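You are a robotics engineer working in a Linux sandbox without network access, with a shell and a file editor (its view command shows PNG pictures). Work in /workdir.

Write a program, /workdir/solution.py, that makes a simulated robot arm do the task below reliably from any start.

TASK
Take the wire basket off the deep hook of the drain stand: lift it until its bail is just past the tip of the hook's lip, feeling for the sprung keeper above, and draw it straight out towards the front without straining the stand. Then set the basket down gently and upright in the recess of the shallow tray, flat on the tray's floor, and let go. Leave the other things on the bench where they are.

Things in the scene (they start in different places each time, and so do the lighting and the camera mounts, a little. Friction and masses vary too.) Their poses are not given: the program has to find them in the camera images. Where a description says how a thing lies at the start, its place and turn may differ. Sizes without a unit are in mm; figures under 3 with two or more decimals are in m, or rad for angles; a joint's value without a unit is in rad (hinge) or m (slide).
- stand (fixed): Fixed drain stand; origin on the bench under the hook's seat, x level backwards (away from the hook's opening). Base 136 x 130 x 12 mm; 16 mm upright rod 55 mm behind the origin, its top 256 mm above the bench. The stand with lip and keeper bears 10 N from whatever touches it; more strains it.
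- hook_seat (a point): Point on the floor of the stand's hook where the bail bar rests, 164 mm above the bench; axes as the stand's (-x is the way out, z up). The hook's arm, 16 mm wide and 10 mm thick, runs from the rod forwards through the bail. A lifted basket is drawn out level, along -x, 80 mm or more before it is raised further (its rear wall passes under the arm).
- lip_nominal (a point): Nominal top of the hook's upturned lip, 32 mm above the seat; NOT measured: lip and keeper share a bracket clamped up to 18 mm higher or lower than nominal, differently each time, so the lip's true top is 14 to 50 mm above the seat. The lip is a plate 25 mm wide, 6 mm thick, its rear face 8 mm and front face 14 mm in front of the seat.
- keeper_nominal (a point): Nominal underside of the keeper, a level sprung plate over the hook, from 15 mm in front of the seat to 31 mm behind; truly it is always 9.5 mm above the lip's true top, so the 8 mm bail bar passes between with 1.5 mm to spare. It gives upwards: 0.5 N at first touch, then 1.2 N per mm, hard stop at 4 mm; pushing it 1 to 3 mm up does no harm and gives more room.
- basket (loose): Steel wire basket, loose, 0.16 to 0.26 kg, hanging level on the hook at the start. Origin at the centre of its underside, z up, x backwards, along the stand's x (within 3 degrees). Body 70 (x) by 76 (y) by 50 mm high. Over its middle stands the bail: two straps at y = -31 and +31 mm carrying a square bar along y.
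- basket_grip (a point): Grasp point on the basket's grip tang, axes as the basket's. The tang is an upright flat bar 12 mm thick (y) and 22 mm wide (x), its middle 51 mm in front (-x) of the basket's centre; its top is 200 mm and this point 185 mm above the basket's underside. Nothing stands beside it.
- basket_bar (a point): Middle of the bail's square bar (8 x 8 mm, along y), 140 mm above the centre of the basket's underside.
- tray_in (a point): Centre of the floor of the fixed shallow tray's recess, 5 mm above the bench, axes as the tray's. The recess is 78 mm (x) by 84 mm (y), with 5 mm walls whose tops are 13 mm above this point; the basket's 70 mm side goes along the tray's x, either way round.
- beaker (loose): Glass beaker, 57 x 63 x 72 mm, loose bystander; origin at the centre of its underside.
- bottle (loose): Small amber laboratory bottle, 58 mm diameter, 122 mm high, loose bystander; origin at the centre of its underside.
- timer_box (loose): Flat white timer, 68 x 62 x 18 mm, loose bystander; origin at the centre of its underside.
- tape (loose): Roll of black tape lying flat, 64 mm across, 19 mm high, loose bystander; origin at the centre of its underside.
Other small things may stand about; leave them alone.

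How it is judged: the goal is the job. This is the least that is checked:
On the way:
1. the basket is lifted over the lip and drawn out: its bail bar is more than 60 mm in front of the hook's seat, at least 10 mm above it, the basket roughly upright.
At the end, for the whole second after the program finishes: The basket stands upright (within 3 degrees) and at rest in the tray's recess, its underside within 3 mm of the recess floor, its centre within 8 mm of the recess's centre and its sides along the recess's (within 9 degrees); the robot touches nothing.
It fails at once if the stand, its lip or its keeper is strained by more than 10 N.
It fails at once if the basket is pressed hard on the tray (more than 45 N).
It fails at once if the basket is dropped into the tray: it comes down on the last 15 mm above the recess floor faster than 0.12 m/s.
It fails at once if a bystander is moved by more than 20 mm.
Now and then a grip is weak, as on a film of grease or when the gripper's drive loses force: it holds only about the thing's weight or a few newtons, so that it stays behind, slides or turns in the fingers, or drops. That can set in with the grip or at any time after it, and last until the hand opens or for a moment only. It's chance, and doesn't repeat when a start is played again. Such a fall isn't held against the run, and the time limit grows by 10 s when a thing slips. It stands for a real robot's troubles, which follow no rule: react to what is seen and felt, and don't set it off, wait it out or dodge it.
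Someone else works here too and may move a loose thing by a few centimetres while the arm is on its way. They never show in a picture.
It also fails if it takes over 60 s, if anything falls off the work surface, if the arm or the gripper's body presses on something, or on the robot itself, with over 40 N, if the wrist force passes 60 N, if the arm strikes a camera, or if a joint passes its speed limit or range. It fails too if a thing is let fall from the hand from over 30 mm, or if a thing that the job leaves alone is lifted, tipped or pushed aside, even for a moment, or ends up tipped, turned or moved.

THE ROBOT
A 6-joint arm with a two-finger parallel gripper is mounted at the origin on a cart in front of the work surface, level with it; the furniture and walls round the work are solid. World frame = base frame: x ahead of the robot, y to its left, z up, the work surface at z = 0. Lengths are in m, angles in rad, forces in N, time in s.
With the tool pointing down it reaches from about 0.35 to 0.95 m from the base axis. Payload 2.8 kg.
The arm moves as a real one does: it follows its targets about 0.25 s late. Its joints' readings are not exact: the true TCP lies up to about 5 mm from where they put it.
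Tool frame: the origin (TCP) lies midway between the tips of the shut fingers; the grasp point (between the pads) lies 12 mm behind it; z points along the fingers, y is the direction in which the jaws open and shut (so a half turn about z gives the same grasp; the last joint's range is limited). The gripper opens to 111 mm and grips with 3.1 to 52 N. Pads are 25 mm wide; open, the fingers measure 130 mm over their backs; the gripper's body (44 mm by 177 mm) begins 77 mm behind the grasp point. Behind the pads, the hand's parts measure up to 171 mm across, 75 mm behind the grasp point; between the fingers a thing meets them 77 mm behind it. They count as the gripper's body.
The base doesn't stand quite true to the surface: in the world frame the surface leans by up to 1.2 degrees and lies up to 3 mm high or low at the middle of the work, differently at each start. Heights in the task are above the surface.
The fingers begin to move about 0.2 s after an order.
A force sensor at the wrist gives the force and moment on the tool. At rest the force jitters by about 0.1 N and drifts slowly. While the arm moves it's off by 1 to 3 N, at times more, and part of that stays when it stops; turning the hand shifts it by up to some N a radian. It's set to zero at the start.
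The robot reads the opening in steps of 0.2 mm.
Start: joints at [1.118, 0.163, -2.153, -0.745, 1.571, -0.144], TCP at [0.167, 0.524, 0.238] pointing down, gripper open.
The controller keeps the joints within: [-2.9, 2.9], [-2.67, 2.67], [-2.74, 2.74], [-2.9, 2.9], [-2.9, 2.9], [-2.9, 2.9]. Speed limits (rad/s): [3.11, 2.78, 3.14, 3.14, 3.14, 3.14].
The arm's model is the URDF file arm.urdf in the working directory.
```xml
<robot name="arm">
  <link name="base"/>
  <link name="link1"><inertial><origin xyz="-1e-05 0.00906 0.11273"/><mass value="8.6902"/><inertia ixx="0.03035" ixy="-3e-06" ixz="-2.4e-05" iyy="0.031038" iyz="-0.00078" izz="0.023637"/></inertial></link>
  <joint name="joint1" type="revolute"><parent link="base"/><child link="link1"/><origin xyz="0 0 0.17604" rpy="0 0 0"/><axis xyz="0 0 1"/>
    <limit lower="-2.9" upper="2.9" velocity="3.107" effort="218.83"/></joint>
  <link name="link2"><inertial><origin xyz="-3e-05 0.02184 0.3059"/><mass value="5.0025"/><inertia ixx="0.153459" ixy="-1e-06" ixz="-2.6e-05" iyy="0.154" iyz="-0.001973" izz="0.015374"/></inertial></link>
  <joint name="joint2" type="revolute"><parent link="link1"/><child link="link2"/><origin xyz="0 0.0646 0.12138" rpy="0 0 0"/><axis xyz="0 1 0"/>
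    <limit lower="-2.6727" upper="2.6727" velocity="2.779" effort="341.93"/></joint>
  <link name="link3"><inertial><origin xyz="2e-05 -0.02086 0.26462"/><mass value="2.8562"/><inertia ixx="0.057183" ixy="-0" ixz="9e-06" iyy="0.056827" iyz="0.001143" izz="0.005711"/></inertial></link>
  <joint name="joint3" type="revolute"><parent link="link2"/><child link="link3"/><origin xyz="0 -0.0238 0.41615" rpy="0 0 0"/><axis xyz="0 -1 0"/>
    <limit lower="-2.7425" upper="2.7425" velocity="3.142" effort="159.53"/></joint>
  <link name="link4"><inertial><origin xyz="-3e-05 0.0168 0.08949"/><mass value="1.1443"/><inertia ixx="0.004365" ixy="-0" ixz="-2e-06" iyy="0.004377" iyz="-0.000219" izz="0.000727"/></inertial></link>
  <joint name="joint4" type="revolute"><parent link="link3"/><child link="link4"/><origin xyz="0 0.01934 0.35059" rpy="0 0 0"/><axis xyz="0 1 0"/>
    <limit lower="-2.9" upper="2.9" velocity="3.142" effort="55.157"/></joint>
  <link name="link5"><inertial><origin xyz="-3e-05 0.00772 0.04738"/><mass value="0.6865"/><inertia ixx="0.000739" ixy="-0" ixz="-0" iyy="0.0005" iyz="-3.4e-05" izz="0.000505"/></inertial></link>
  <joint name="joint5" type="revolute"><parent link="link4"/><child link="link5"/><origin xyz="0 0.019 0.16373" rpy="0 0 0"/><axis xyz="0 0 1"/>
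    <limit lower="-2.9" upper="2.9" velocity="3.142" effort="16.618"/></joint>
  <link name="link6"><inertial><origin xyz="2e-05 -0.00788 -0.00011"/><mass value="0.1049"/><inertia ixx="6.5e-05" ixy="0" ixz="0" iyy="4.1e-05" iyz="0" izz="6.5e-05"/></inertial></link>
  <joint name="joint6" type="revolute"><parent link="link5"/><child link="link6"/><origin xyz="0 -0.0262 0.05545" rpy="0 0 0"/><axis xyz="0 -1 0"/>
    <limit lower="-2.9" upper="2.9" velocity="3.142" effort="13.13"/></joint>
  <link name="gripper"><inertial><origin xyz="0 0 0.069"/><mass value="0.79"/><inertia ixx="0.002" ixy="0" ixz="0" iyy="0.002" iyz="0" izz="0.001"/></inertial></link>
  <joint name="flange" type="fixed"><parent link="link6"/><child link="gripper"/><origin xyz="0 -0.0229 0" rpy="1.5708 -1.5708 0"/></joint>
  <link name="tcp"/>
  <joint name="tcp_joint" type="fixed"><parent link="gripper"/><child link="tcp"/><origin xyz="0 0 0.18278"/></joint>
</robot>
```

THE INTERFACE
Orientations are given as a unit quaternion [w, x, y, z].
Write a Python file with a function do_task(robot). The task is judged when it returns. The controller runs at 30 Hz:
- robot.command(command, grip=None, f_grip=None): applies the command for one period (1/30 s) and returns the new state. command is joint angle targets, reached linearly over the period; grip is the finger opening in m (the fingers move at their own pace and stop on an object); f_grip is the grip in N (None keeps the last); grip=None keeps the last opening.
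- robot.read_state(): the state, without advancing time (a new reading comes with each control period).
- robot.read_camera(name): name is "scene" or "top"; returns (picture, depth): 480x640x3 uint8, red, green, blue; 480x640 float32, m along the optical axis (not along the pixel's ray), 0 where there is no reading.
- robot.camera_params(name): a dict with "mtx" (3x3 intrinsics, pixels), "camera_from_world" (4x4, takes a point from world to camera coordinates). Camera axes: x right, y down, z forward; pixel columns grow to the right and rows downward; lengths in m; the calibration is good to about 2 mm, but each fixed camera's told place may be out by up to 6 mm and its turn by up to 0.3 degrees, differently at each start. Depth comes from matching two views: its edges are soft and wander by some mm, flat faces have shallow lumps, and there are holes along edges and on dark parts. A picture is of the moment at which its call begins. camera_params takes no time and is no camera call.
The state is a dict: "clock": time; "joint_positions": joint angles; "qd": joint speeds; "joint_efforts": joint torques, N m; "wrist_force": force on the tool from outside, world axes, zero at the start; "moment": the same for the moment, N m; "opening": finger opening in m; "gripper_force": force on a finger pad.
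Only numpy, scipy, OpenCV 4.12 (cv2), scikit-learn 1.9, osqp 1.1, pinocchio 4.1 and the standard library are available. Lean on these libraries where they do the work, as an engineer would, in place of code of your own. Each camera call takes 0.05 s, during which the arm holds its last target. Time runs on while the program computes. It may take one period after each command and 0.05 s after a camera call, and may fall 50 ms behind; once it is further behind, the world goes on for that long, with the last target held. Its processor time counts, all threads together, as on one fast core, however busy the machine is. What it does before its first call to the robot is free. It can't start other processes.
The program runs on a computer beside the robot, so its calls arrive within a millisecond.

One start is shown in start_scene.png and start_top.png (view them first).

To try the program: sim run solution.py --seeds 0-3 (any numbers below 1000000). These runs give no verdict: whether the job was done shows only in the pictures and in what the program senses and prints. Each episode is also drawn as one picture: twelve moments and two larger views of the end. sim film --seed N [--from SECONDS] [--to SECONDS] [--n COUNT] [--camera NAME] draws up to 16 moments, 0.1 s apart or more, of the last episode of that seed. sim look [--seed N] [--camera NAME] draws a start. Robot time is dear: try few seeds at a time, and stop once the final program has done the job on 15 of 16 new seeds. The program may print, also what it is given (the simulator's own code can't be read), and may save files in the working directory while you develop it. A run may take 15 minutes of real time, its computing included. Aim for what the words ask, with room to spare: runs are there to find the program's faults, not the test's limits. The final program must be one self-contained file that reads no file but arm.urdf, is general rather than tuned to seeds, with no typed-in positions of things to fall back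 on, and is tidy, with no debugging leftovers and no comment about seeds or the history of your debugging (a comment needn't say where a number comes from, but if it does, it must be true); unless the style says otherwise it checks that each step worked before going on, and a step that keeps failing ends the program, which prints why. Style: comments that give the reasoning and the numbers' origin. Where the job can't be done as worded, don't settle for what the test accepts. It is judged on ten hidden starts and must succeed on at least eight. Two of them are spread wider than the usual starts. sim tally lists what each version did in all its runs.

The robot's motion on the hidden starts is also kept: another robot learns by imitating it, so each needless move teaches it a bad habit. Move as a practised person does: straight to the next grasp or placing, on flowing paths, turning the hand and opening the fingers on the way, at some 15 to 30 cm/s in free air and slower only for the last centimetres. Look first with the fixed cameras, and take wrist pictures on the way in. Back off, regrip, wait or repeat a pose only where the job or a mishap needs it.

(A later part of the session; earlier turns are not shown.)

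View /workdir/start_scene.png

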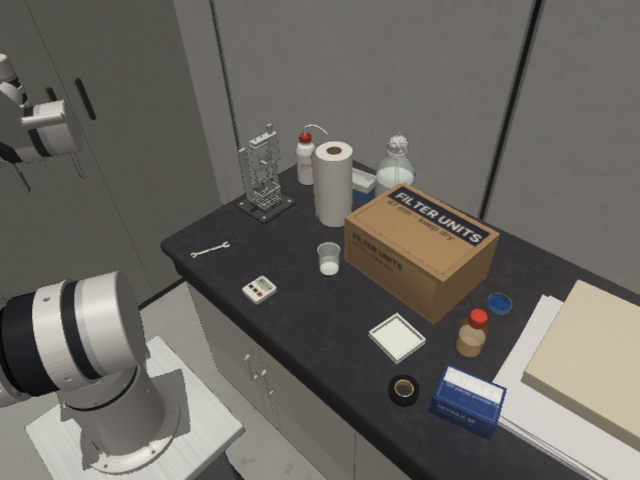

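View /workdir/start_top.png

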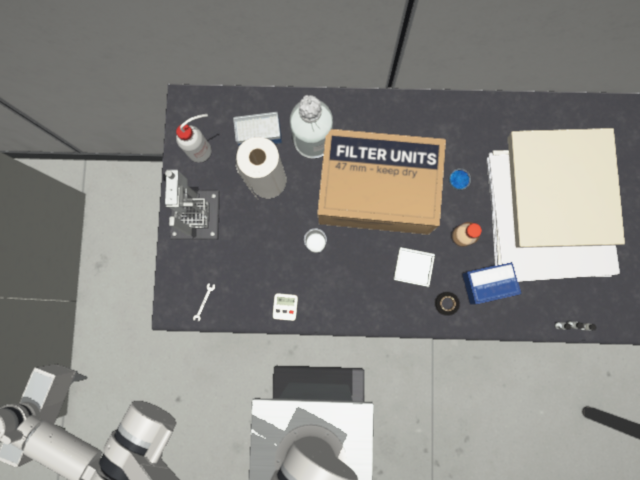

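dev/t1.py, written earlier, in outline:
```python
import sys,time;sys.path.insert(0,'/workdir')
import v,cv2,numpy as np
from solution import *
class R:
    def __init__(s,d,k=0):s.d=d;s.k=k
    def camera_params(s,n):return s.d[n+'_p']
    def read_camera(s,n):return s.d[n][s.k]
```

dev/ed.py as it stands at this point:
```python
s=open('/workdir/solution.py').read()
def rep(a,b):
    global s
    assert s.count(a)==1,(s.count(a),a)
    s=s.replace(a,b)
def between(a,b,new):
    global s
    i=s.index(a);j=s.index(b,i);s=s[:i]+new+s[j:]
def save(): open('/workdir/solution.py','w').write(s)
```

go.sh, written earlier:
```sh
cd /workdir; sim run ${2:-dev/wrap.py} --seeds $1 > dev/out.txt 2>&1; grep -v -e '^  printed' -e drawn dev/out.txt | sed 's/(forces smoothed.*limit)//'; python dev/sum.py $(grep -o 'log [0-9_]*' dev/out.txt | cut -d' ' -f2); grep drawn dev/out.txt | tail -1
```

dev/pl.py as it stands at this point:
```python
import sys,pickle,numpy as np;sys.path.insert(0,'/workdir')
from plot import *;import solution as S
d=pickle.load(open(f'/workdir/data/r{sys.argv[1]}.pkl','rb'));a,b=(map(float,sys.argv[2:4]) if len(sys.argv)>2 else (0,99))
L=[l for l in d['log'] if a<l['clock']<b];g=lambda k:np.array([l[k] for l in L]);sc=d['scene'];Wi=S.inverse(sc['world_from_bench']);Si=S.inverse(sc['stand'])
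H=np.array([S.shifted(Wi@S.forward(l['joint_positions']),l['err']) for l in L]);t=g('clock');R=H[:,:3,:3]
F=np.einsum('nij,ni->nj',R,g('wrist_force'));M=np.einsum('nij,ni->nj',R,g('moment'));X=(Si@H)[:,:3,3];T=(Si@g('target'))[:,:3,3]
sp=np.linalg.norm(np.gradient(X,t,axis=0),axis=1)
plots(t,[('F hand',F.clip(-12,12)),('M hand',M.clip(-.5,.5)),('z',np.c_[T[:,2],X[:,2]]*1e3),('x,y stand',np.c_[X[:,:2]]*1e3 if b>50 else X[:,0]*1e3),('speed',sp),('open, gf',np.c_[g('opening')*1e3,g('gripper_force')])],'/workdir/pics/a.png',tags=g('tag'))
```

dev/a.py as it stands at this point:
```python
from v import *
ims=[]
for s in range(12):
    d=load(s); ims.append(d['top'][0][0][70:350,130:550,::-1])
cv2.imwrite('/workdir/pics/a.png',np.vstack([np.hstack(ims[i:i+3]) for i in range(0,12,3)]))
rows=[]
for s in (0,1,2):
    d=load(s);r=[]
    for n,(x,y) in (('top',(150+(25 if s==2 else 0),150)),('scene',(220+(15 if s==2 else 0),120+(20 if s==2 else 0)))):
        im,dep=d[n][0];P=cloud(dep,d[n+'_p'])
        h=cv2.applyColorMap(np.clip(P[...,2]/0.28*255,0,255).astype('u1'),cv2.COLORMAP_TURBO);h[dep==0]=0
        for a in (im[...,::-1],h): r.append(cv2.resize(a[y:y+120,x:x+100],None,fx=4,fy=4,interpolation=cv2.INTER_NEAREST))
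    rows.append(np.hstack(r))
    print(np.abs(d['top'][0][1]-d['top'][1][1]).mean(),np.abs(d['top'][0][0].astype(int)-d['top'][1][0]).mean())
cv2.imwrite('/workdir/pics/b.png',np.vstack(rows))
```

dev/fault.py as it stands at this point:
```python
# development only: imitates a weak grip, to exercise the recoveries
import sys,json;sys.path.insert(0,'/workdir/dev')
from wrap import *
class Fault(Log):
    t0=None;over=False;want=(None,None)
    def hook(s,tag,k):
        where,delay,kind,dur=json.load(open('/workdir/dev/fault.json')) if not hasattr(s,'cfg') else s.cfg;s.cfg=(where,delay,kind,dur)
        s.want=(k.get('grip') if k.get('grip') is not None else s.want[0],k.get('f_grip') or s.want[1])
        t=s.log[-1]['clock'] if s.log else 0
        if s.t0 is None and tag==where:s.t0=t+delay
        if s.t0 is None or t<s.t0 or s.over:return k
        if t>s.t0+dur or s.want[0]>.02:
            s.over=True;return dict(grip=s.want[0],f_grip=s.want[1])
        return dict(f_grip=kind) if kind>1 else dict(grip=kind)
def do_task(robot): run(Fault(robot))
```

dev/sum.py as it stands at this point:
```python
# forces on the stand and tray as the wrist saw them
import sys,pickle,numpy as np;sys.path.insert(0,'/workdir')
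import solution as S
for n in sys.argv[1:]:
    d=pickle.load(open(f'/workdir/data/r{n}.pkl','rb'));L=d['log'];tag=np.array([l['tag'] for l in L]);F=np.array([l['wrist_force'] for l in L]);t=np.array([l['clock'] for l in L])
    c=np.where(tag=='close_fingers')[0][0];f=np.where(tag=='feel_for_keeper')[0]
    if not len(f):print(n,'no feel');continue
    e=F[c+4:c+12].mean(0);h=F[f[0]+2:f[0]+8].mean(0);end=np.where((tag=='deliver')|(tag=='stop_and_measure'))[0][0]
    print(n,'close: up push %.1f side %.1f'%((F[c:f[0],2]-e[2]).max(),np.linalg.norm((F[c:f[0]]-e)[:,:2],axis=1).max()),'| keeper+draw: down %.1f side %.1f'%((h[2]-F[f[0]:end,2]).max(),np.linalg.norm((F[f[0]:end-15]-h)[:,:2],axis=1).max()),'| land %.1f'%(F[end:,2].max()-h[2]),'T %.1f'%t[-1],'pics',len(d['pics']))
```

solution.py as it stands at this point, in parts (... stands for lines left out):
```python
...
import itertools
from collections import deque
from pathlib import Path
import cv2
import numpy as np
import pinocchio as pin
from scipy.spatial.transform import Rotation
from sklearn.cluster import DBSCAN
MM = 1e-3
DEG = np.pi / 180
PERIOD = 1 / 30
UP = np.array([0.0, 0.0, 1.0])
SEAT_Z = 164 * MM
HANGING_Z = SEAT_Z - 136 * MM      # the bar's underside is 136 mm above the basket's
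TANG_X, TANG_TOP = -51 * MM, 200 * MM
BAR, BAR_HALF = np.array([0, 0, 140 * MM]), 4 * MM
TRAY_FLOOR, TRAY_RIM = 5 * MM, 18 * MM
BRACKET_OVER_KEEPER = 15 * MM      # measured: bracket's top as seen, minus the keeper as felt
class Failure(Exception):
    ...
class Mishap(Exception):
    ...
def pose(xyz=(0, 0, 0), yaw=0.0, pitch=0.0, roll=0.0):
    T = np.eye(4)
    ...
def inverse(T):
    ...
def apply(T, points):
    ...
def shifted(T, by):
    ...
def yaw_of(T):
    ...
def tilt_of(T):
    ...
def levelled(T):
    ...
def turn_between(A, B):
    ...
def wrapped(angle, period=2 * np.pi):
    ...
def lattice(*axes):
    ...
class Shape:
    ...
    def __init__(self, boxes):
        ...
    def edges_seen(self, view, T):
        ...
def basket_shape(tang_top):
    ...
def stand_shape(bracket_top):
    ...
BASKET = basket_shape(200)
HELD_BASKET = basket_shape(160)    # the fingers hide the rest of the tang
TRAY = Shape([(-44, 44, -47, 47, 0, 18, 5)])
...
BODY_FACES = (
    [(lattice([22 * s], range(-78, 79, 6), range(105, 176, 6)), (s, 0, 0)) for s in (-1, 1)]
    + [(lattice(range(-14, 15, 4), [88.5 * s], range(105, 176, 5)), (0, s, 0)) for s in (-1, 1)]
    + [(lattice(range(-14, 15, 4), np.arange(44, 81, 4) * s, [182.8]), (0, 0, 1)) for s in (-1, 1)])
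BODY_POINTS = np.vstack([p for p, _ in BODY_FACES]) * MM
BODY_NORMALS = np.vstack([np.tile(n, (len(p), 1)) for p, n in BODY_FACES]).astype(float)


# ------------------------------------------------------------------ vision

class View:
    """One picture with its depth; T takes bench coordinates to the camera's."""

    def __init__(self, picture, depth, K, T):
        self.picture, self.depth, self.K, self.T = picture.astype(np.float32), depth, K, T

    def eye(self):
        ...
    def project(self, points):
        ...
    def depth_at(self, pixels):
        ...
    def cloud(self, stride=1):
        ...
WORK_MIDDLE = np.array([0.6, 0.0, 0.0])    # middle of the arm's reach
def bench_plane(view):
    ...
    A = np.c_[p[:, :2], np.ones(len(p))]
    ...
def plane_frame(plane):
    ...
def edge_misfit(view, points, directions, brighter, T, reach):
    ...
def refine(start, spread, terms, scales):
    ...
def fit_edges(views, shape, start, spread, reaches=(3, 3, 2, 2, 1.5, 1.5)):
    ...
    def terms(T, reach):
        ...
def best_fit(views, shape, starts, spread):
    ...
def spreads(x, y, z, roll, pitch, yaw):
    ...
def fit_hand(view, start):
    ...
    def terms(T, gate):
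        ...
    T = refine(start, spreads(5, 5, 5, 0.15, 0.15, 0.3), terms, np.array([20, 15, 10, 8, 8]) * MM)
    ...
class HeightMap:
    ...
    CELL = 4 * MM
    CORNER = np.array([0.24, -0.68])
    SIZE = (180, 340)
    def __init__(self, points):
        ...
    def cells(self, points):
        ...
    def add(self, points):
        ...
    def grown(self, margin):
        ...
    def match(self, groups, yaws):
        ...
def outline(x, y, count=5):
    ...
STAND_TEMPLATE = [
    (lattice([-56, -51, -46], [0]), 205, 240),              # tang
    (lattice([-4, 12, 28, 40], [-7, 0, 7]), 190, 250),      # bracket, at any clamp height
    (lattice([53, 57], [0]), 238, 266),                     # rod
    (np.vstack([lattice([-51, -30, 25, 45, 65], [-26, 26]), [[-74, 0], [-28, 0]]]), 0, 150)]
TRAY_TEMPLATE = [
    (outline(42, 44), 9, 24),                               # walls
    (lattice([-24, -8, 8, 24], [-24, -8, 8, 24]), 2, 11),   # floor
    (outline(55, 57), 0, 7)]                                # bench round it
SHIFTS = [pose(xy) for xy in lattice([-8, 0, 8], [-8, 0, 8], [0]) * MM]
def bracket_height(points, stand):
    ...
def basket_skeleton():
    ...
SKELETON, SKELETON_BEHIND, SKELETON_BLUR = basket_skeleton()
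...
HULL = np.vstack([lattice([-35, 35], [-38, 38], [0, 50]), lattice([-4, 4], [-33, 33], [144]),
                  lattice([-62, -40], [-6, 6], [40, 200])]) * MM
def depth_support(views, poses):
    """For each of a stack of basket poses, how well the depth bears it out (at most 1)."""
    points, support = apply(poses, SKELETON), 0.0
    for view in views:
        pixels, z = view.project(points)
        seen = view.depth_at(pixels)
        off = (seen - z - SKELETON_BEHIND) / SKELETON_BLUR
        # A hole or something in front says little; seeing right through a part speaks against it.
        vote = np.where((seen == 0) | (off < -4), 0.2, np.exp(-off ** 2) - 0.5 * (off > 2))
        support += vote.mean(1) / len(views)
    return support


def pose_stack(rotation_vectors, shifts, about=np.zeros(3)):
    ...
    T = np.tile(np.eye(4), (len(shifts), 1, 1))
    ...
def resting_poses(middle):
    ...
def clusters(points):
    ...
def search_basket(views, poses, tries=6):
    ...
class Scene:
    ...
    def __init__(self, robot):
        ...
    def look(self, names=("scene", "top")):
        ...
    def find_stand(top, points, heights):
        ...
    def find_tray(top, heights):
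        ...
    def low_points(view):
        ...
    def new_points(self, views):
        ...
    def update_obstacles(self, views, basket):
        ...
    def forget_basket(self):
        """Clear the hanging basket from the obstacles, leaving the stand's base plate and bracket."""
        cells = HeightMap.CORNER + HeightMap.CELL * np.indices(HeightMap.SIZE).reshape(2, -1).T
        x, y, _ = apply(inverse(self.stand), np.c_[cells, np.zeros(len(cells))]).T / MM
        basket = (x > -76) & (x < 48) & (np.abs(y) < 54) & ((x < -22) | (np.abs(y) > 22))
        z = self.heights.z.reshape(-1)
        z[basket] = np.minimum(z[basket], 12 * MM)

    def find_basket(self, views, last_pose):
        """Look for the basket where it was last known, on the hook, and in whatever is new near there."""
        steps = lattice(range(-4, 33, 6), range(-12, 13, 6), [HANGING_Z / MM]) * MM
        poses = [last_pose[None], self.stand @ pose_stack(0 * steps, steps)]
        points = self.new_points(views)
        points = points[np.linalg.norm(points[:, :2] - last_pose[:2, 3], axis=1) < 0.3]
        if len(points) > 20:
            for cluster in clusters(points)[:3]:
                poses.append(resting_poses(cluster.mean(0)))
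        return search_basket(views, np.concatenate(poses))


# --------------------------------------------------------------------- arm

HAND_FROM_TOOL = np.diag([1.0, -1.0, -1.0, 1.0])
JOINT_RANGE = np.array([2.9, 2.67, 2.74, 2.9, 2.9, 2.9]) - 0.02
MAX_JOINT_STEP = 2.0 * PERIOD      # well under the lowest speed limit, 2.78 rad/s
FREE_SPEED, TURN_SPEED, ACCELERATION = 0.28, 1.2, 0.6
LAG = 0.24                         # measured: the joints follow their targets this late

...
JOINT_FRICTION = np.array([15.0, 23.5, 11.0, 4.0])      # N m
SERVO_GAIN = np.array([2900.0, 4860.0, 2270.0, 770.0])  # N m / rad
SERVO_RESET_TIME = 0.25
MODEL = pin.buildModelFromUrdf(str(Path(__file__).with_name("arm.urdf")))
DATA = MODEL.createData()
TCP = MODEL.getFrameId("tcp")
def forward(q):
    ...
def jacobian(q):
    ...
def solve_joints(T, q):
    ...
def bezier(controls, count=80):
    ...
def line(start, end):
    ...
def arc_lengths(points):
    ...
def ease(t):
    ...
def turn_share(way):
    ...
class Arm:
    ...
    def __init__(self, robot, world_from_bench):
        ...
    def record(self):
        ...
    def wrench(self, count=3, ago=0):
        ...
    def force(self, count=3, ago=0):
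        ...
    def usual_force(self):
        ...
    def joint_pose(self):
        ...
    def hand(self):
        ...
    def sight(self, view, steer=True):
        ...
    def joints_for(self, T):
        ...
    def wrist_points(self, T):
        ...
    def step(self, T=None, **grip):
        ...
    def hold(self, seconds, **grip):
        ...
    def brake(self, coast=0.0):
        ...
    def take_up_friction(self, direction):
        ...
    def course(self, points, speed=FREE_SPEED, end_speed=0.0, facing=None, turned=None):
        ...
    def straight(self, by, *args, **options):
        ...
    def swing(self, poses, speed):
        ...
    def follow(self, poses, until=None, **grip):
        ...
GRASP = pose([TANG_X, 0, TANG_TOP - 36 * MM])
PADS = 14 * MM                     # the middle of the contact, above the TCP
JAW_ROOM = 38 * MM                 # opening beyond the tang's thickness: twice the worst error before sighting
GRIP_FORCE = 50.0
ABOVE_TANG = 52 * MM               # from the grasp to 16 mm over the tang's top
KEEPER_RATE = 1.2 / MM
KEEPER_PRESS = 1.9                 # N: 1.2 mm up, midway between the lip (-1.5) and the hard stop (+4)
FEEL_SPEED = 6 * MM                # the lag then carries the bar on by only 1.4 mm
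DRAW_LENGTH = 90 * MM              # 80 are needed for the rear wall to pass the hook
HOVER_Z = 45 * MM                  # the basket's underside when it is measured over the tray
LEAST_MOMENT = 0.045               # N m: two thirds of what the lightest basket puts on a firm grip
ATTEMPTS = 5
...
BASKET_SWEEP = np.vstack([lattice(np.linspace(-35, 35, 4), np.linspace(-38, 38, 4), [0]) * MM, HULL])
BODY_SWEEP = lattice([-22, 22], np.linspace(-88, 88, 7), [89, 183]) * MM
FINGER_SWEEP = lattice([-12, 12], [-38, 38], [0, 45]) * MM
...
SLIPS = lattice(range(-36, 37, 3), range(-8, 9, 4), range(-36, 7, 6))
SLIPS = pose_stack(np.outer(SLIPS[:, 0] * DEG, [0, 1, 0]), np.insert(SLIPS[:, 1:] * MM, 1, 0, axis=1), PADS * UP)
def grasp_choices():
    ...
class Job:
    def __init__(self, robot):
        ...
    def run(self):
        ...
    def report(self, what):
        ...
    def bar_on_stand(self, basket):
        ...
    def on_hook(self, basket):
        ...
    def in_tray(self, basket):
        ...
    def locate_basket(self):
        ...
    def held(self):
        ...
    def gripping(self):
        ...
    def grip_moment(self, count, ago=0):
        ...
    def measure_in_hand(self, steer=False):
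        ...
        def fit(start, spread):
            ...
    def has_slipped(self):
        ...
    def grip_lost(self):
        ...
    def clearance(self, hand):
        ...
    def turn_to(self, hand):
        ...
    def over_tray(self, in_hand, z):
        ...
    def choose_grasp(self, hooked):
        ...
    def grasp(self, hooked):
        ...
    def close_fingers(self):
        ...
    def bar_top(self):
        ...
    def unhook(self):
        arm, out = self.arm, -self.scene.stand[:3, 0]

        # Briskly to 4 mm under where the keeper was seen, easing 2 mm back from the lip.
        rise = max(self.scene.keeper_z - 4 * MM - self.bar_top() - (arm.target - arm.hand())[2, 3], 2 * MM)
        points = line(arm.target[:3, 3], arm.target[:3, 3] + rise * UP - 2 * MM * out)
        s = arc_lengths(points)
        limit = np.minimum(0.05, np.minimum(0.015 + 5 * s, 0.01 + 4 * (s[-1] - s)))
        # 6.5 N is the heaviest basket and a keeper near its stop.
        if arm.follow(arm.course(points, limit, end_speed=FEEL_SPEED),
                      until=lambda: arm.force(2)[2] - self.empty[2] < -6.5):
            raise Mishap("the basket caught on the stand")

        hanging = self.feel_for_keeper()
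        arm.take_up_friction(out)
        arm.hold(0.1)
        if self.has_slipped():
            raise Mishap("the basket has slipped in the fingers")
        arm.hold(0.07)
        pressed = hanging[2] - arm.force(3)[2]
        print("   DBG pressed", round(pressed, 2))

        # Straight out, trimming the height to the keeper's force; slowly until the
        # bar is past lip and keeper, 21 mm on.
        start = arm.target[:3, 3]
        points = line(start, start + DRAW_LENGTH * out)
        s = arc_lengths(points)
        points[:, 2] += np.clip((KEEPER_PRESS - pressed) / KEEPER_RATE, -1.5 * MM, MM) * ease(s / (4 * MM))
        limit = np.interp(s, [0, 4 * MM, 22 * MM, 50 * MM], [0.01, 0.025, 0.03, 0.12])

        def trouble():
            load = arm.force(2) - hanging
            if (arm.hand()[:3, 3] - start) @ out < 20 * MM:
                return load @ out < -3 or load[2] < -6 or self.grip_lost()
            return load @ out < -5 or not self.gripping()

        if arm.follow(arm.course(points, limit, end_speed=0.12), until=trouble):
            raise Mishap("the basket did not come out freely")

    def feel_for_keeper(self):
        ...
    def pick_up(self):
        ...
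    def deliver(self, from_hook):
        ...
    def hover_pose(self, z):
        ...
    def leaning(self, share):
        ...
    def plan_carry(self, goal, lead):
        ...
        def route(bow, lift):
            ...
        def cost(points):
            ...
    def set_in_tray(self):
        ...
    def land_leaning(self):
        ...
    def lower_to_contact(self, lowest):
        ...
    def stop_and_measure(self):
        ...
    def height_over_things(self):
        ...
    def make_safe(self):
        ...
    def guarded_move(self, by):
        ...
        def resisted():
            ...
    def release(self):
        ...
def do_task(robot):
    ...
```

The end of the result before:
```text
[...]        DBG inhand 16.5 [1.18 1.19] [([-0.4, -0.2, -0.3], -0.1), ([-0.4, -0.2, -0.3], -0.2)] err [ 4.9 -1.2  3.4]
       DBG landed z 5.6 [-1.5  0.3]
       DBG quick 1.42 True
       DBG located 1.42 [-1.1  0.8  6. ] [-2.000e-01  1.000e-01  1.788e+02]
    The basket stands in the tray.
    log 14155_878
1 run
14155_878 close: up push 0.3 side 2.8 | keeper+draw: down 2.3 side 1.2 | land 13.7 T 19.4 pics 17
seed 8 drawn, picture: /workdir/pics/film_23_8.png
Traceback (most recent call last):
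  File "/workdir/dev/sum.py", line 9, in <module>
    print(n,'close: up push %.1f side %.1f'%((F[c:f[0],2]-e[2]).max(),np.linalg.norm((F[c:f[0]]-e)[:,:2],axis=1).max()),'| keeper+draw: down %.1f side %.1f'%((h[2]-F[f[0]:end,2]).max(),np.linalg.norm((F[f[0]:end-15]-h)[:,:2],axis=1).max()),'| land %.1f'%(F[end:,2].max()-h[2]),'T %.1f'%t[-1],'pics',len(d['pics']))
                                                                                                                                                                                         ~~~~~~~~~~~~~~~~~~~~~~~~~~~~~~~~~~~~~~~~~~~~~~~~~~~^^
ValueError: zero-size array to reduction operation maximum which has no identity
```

```bash
cd /workdir/dev; cat > sh.py <<'E'
# crops of the logged pictures
import sys,pickle,numpy as np,cv2;sys.path.insert(0,'/workdir')
from solution import *
from t1 import draw
d=pickle.load(open(f'/workdir/data/r{sys.argv[1]}.pkl','rb'));sc=d['scene'];Wi=inverse(sc['world_from_bench']);ims=[]
t0=float(sys.argv[2])
for nm,tag,st,p in d['pics']:
    if st['clock']<t0:continue
    v=View(*p,*sc['cameras'][nm]);H=Wi@forward(st['joint_positions']);c=H[:3,3].copy();c[2]=.11
    im=draw(v,[],c,(60,65),3);cv2.putText(im,'%s %.1f'%(tag,st['clock']),(5,15),0,.5,(0,255,255));ims.append(im)
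ims=ims[:12];ims+=[ims[0]*0]*(-len(ims)%4)
cv2.imwrite('/workdir/pics/b.png',np.vstack([np.hstack(ims[i:i+4]) for i in range(0,len(ims),4)]))
E
python sh.py 14078_808 3; python pl.py 14078_808 3 20
```

View /workdir/pics/b.png

View /workdir/pics/a.png

View /workdir/pics/film_23_8.png

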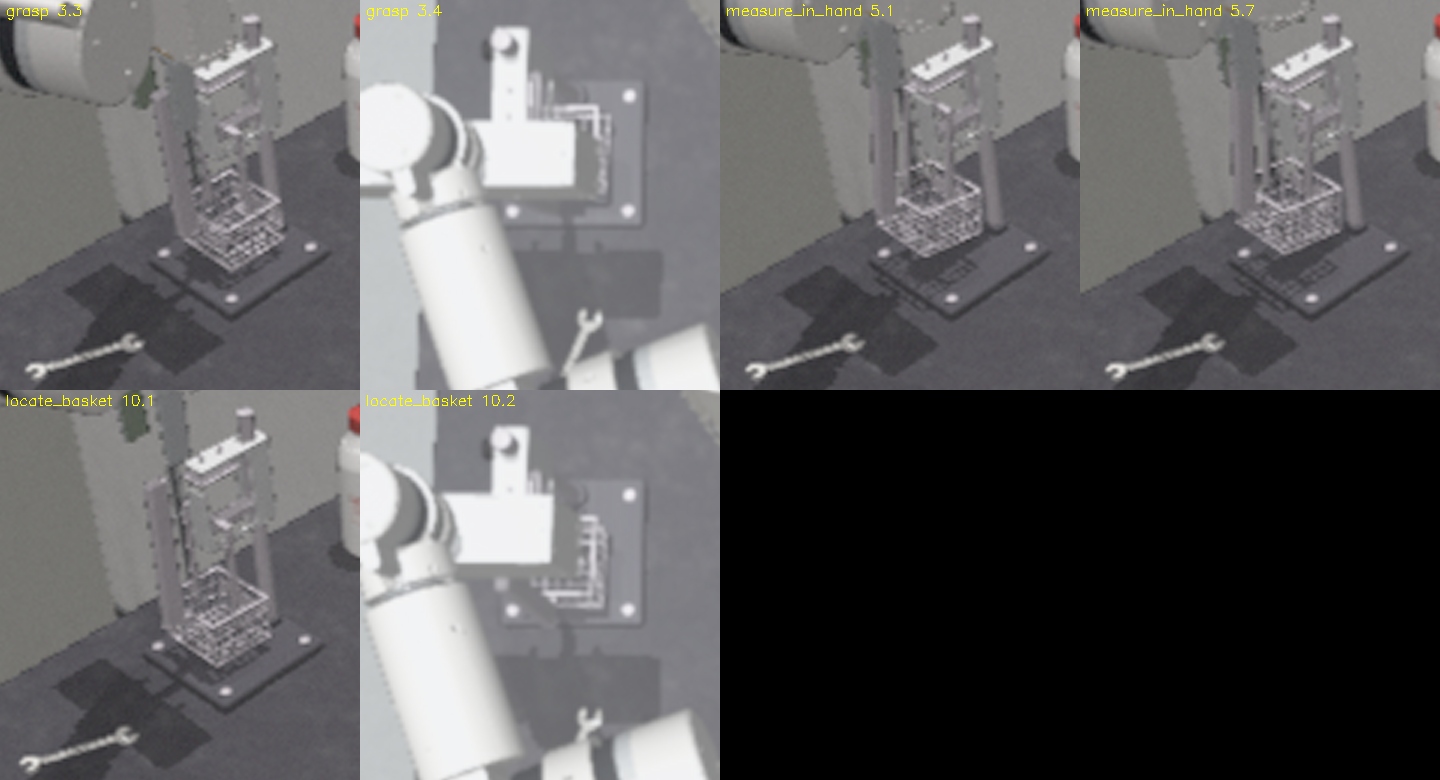

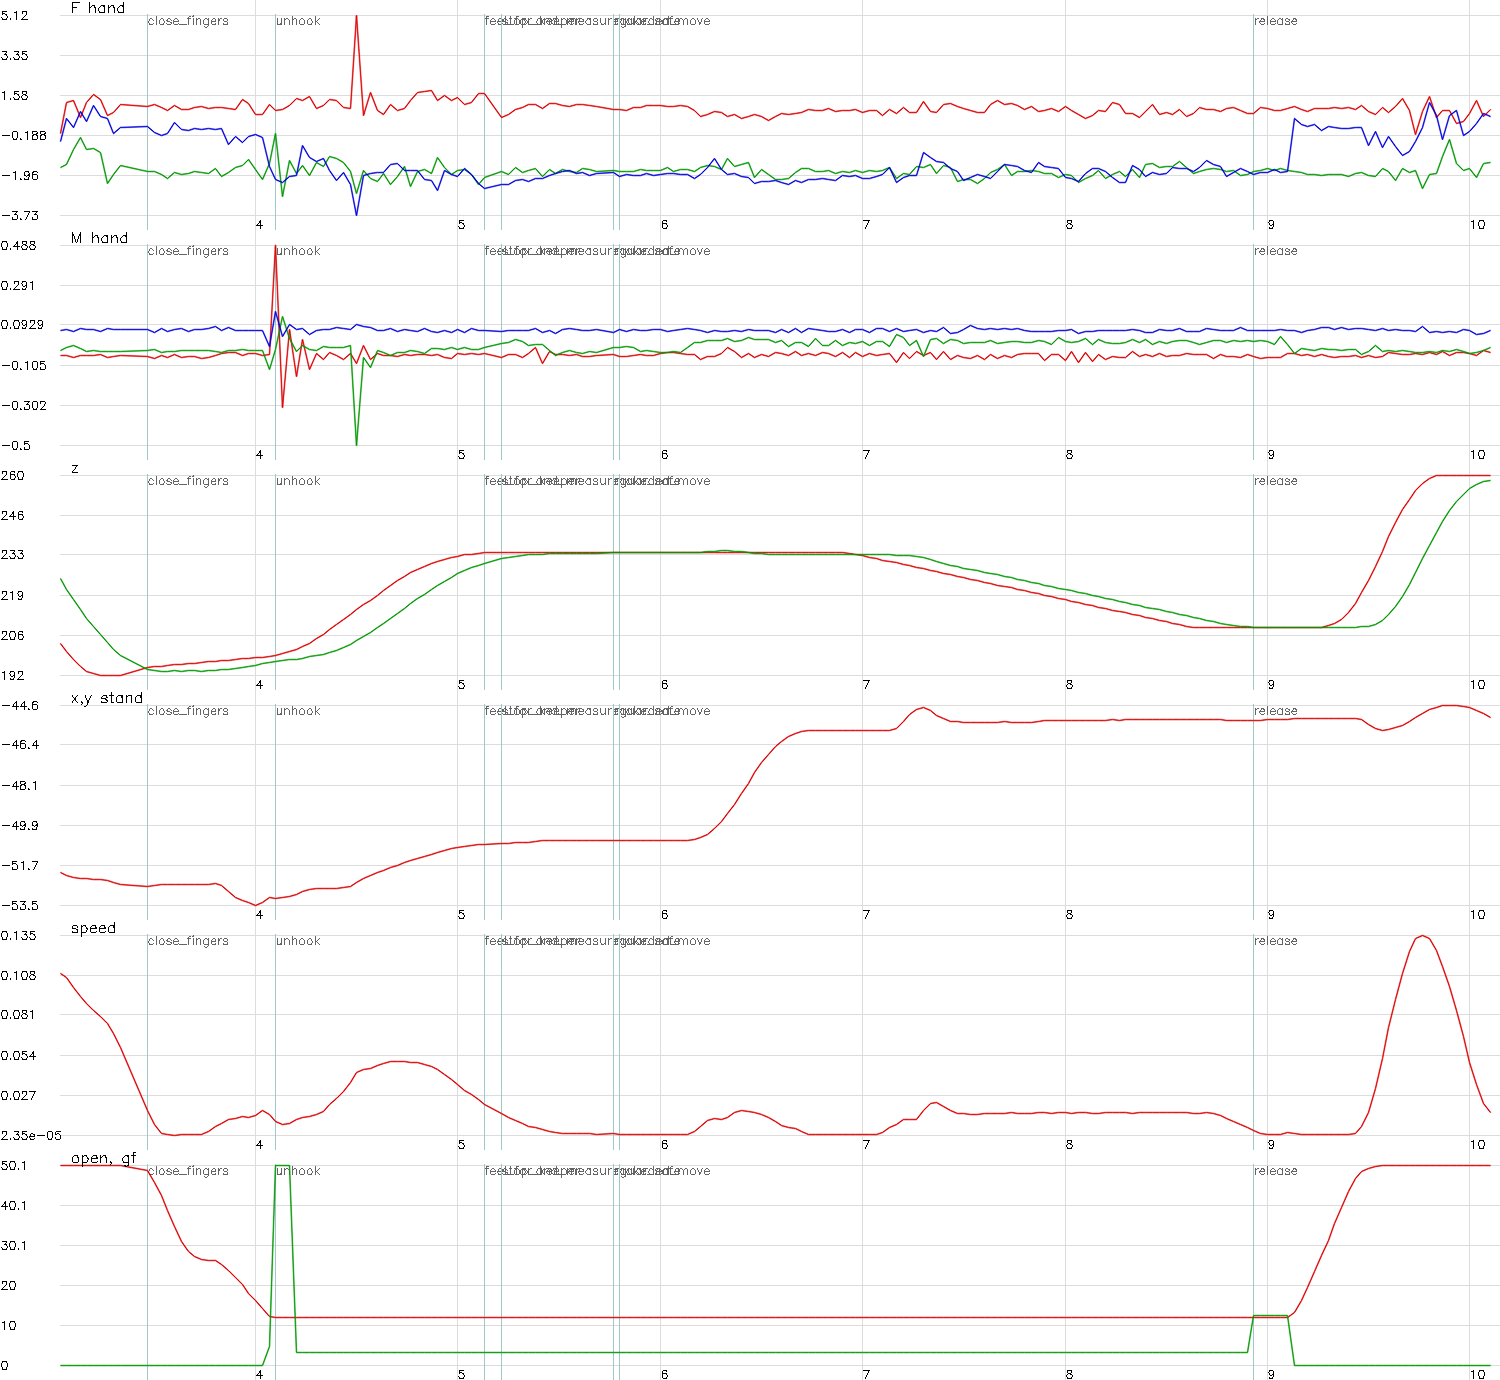

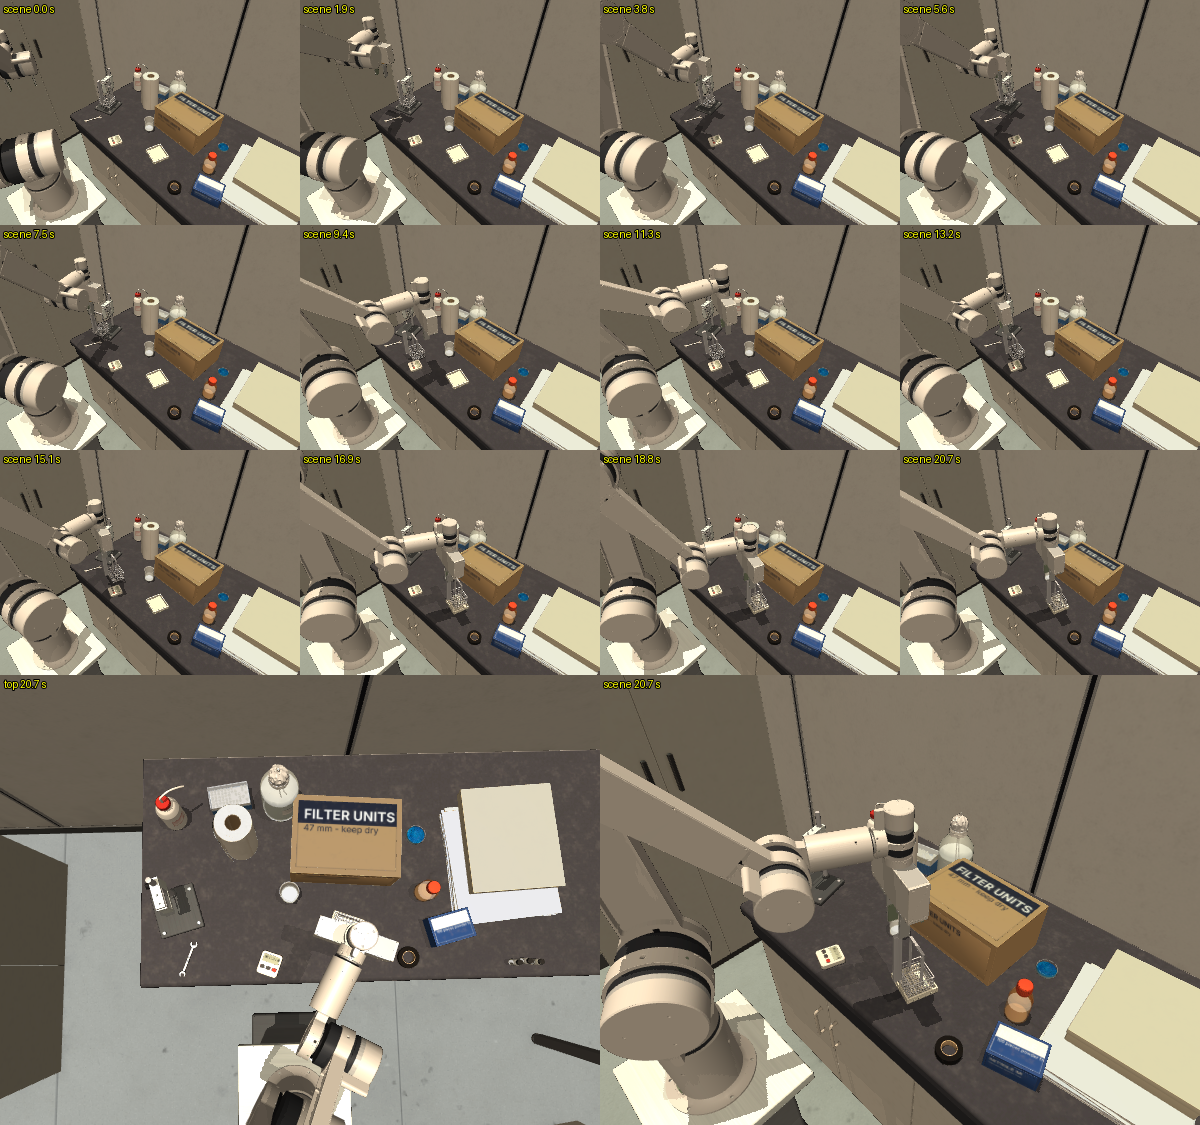

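```bash
cd /workdir/dev; python - <<'E'
from ed import *
rep('''        # A hole or something in front says little; seeing right through a part speaks against it.
        vote = np.where((seen == 0) | (off < -4), 0.2, np.exp(-off ** 2) - 0.5 * (off > 2))
''','''        eye_z = view.eye()[2]
        raised = eye_z + (points[..., 2] - eye_z) * seen / z > 14 * MM    # not the bench or the stand's base
        # A hole or something in front says little; seeing right through a part speaks against it.
        vote = np.where((seen == 0) | (off < -4), 0.2, raised * np.exp(-off ** 2) - 0.5 * (off > 2))
''')
between('    def find_basket','\n\n# ------------------------------------------------------------------','''    def find_on_hook(self, view):
        """The basket's pose if it hangs level on the hook's arm or on top of its lip, else None."""
        lip_top = self.keeper_z - 9.5 * MM
        places = np.vstack([lattice(range(-4, 33, 4), range(-12, 13, 4), [HANGING_Z / MM]),
                            lattice([-11], range(-12, 13, 4), [(HANGING_Z + lip_top - SEAT_Z) / MM])]) * MM
        poses = self.stand @ pose_stack(0 * places, places)
        support = depth_support([view], poses)
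        if support.max() < 0.4:
            return None
        fits = [fit_edges([view], BASKET, T, spreads(3, 3, 0, 0, 0, 3)) for T in poses[np.argsort(-support)[:8]]]
        return max(fits, key=lambda fit: fit[1] + depth_support([view], fit[0][None])[0])[0]

    def find_basket(self, views, last_pose):
        """The basket's pose and score: on the hook, where it last was, or in whatever is new near there."""
        hanging = self.find_on_hook(views[0])
        if hanging is not None:
            return hanging, 1.0
        poses = [last_pose[None]]
        points = self.new_points(views)
        points = points[np.linalg.norm(points[:, :2] - last_pose[:2, 3], axis=1) < 0.35]
        if len(points) > 20:
            poses += [resting_poses(cluster.mean(0)) for cluster in clusters(points)[:3]]
        return search_basket(views, np.concatenate(poses))
''')
rep('''        # 6.5 N is the heaviest basket and a keeper near its stop.
        if arm.follow(arm.course(points, limit, end_speed=FEEL_SPEED),
                      until=lambda: arm.force(2)[2] - self.empty[2] < -6.5):
            raise Mishap("the basket caught on the stand")
''','''
        def hindered():
            # 6.5 N is the heaviest basket and a keeper near its stop.
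            lifted = arm.hand()[2, 3] > points[0, 2] + 6 * MM
            return arm.force(2)[2] - self.empty[2] < -6.5 or lifted and self.grip_lost()

        if arm.follow(arm.course(points, limit, end_speed=FEEL_SPEED), until=hindered):
            raise Mishap("the basket slipped or caught on the way up")
''')
save()
s=open('fault.py').read()
s=s.replace("return dict(f_grip=kind) if","if kind==0:return dict(f_grip=3.1) if t<s.t0+dur-.4 else dict(grip=.014)\n        return dict(f_grip=kind) if")
open('fault.py','w').write(s)
s=open('sum.py').read().replace("F[f[0]:end-15]","F[f[0]:max(end-15,f[0]+1)]").replace("    e=F","    if (tag=='stop_and_measure')[:f[0]+1].any():print(n,'early slip');continue\n    e=F")
open('sum.py','w').write(s)
E
f(){ echo "$2" > /workdir/dev/fault.json; echo "=== $2"; bash /workdir/dev/go.sh $1 dev/fault.py; }
f 6 '["unhook",1.0,3.1,99]'; f 9-11 '["deliver",0.1,0,0.75]'
```

```text
=== ["unhook",1.0,3.1,99]
seed 6: ran (23.02 s, 0.23 s of it while the program computed)
  peaks : {'wrist_N': 11.52, 'joint_speed': 0.23}
       DBG hand err [-1.3 -0.3  5. ] support [0.56] 0.56
       DBG inhand 5.1 [1.   1.02] [([-0.6, -0.2, -1.7], 0.2), ([0.9, 0.8, -3.9], -0.1)] err [-1.3 -0.3  5. ]
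       DBG inhand 5.6 [0.51 1.15] [([-0.5, -0.2, -1.1], 0.0), ([-32.3, 0.5, -13.0], 10.5)] err [-1.3 -0.3  5. ]
    5.6 s: the basket has slipped in the fingers
       DBG inhand 6.2 [0.45 1.11] [([-0.2, 0.2, 1.0], 0.8), ([-33.0, 0.2, -13.5], 10.4)] err [-1.3 -0.3  5. ]
       DBG quick 0.88 False
       DBG located 1.0 [  61.7 -471.4   28. ] [   0.    -0.  -148.8]
       DBG hand err [-1.8  0.   4.3] support [0.53] 0.53
       DBG keeper seen-felt 1.5 tick 23 weight [ 0.1  0.1 -2.1] M 0.095
       DBG inhand 14.7 [1.01 1.08] [([-2.2, -0.0, -1.2], 1.5), ([-3.9, 0.0, -1.3], 2.4)] err [-1.8  0.   4.3]
       DBG pressed 1.98
       DBG inhand 18.5 [1.39 1.4 ] [([-2.3, -0.6, -1.9], 2.0), ([-2.8, -0.2, -2.5], 2.3)] err [-0.7  2.1  4.4]
       DBG landed z 4.1 [-1.3 -0. ]
       DBG quick 1.51 True
       DBG located 1.51 [-1.5  0.1  3.8] [ -0.3   0.  178.9]
    The basket stands in the tray.
    log 14219_968
1 run
14219_968 close: up push 0.2 side 1.6 | keeper+draw: down 0.4 side 1.4 | land 14.5 T 21.6 pics 18
seed 6 drawn, picture: /workdir/pics/film_24_6.png
=== ["deliver",0.1,0,0.75]
seed 9: ran (19.99 s, 0.84 s of it while the program computed)
  peaks : {'wrist_N': 12.06, 'joint_speed': 0.4}
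       DBG hand err [-4.1  3.1  2.8] support [0.58] 0.58
       DBG keeper seen-felt 1.5 tick 22 weight [-0.2  0.2 -1.7] M 0.086
       DBG inhand 5.7 [0.95 0.97] [([-0.5, -0.3, -1.7], 0.4), ([-1.2, -0.1, -1.9], 0.8)] err [-4.1  3.1  2.8]
       DBG pressed 1.76
       DBG inhand 7.7 [1.08 1.09] [([-1.4, 0.0, -1.0], 0.7), ([-2.2, 0.2, -1.3], 1.2)] err [-4.1  3.1  2.8]
       DBG inhand 8.2 [-0.05  1.23] [([-0.6, -0.0, -0.2], -0.1), ([-71.6, 0.3, -6.4], 22.1)] err [-4.1  3.1  2.8]
    8.3 s: the basket has slipped or touched something
    8.8 s: the basket has come down on the way
       DBG quick -0.26 False
       DBG located 0.94 [ 144.7 -125.7    1. ] [ 1.000e-01 -3.000e-01  1.594e+02]
       DBG hand err [-3.6  3.8  1.7] support [0.8] 0.8
       DBG inhand 15.8 [1.25 1.25] [([-1.5, 0.2, 0.3], 0.2), ([-1.7, -0.1, 0.8], 0.2)] err [-3.9  2.5  2. ]
       DBG landed z 6.4 [-1.6  0.1]
       DBG quick 1.28 True
       DBG located 1.28 [-1.8  0.   6.1] [-1.000e-01  0.000e+00  1.792e+02]
    The basket stands in the tray.
    log 14260_7
seed 10: ran (20.5 s, 0.53 s of it while the program computed)
  peaks : {'wrist_N': 21.94, 'joint_speed': 0.31}
       DBG hand err [2.6 1.9 4.5] support [0.58] 0.58
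       DBG keeper seen-felt 1.6 tick 22 weight [-0.3  0.1 -2.5] M 0.113
       DBG inhand 6.1 [0.97 0.98] [([-2.0, -0.0, -0.2], 0.4), ([-6.6, -0.2, -0.5], 2.8)] err [2.6 1.9 4.5]
       DBG pressed 1.93
       DBG inhand 8.1 [1.06 1.07] [([-2.3, 0.0, -0.7], 0.3), ([-2.4, 0.4, -1.2], 0.5)] err [2.6 1.9 4.5]
       DBG inhand 8.6 [-0.17  1.07] [([-0.7, 0.1, 0.5], 0.3), ([-95.5, 0.4, -2.7], 31.1)] err [2.6 1.9 4.5]
    8.7 s: the basket has slipped or touched something
    9.2 s: the basket has come down on the way
       DBG quick -0.39 False
       DBG located 1.02 [-121.   206.4    0.9] [ 0.3 -0.  28.9]
       DBG hand err [3.5 3.2 3.7] support [0.66] 0.66
       DBG inhand 14.8 [1.1 1.1] [([0.3, -0.8, -1.7], 0.2), ([-0.0, -1.0, -1.6], 0.3)] err [3.5 3.2 3.7]
       DBG inhand 15.3 [1.07 1.07] [([-0.4, -0.4, -1.0], 0.2), ([-1.2, -0.7, -0.4], 0.3)] err [3.5 3.2 3.7]
       DBG inhand 15.8 [1.12 1.12] [([-0.7, -0.3, -1.4], 0.4), ([-1.0, -0.3, -1.4], 0.6)] err [3.5 3.2 3.7]
       DBG inhand 16.3 [1.09 1.08] [([-1.3, -0.1, -1.1], 0.7), ([-3.5, 0.0, -1.5], 1.6)] err [2.9 1.9 4. ]
       DBG landed z 5.8 [ 1.4 -0.6]
       DBG quick 1.28 True
       DBG located 1.28 [ 0.9 -0.3  5.1] [ 0.3  0.  -0.1]
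    The basket stands in the tray.
    log 14246_8
seed 11: ran (14.98 s, 0.85 s of it while the program computed)
  peaks : {'wrist_N': 3.94, 'joint_speed': 0.31}
       DBG hand err [-4.4  0.7  0.6] support [0.62] 0.65
       DBG keeper seen-felt 2.3 tick 19 weight [-0.1 -0.5 -1.7] M 0.094
       DBG inhand 6.4 [1.02 1.04] [([-1.2, 0.1, 0.1], 0.0), ([-2.7, -0.2, 0.6], 0.4)] err [-4.4  0.7  0.6]
       DBG pressed 2.14
       DBG inhand 8.4 [1.1  1.08] [([0.8, 0.2, 1.4], 0.4), ([0.7, 0.1, 1.6], 0.4)] err [-4.4  0.7  0.6]
       DBG inhand 8.9 [-0.15  1.16] [([-0.8, -0.0, -0.4], 0.1), ([-79.6, 0.8, -4.6], 24.3)] err [-4.4  0.7  0.6]
    9.1 s: the basket has slipped or touched something
    9.6 s: the basket has come down on the way
       DBG quick -0.42 False
       DBG located 0.43 [-434.1   88.6  -11.8] [   0.     7.8 -128.3]
    Stopped: the basket cannot be found
    log 14248_10
3 run
14260_7 close: up push 1.0 side 2.6 | keeper+draw: down 2.4 side 1.6 | land 13.7 T 18.6 pics 17
14246_8 close: up push 0.3 side 2.6 | keeper+draw: down 2.2 side 1.0 | land 24.5 T 19.1 pics 20
14248_10 close: up push 0.3 side 1.5 | keeper+draw: down 2.1 side 1.2 | land 3.7 T 13.3 pics 14
seed 11 drawn, picture: /workdir/pics/film_27_11.png
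```

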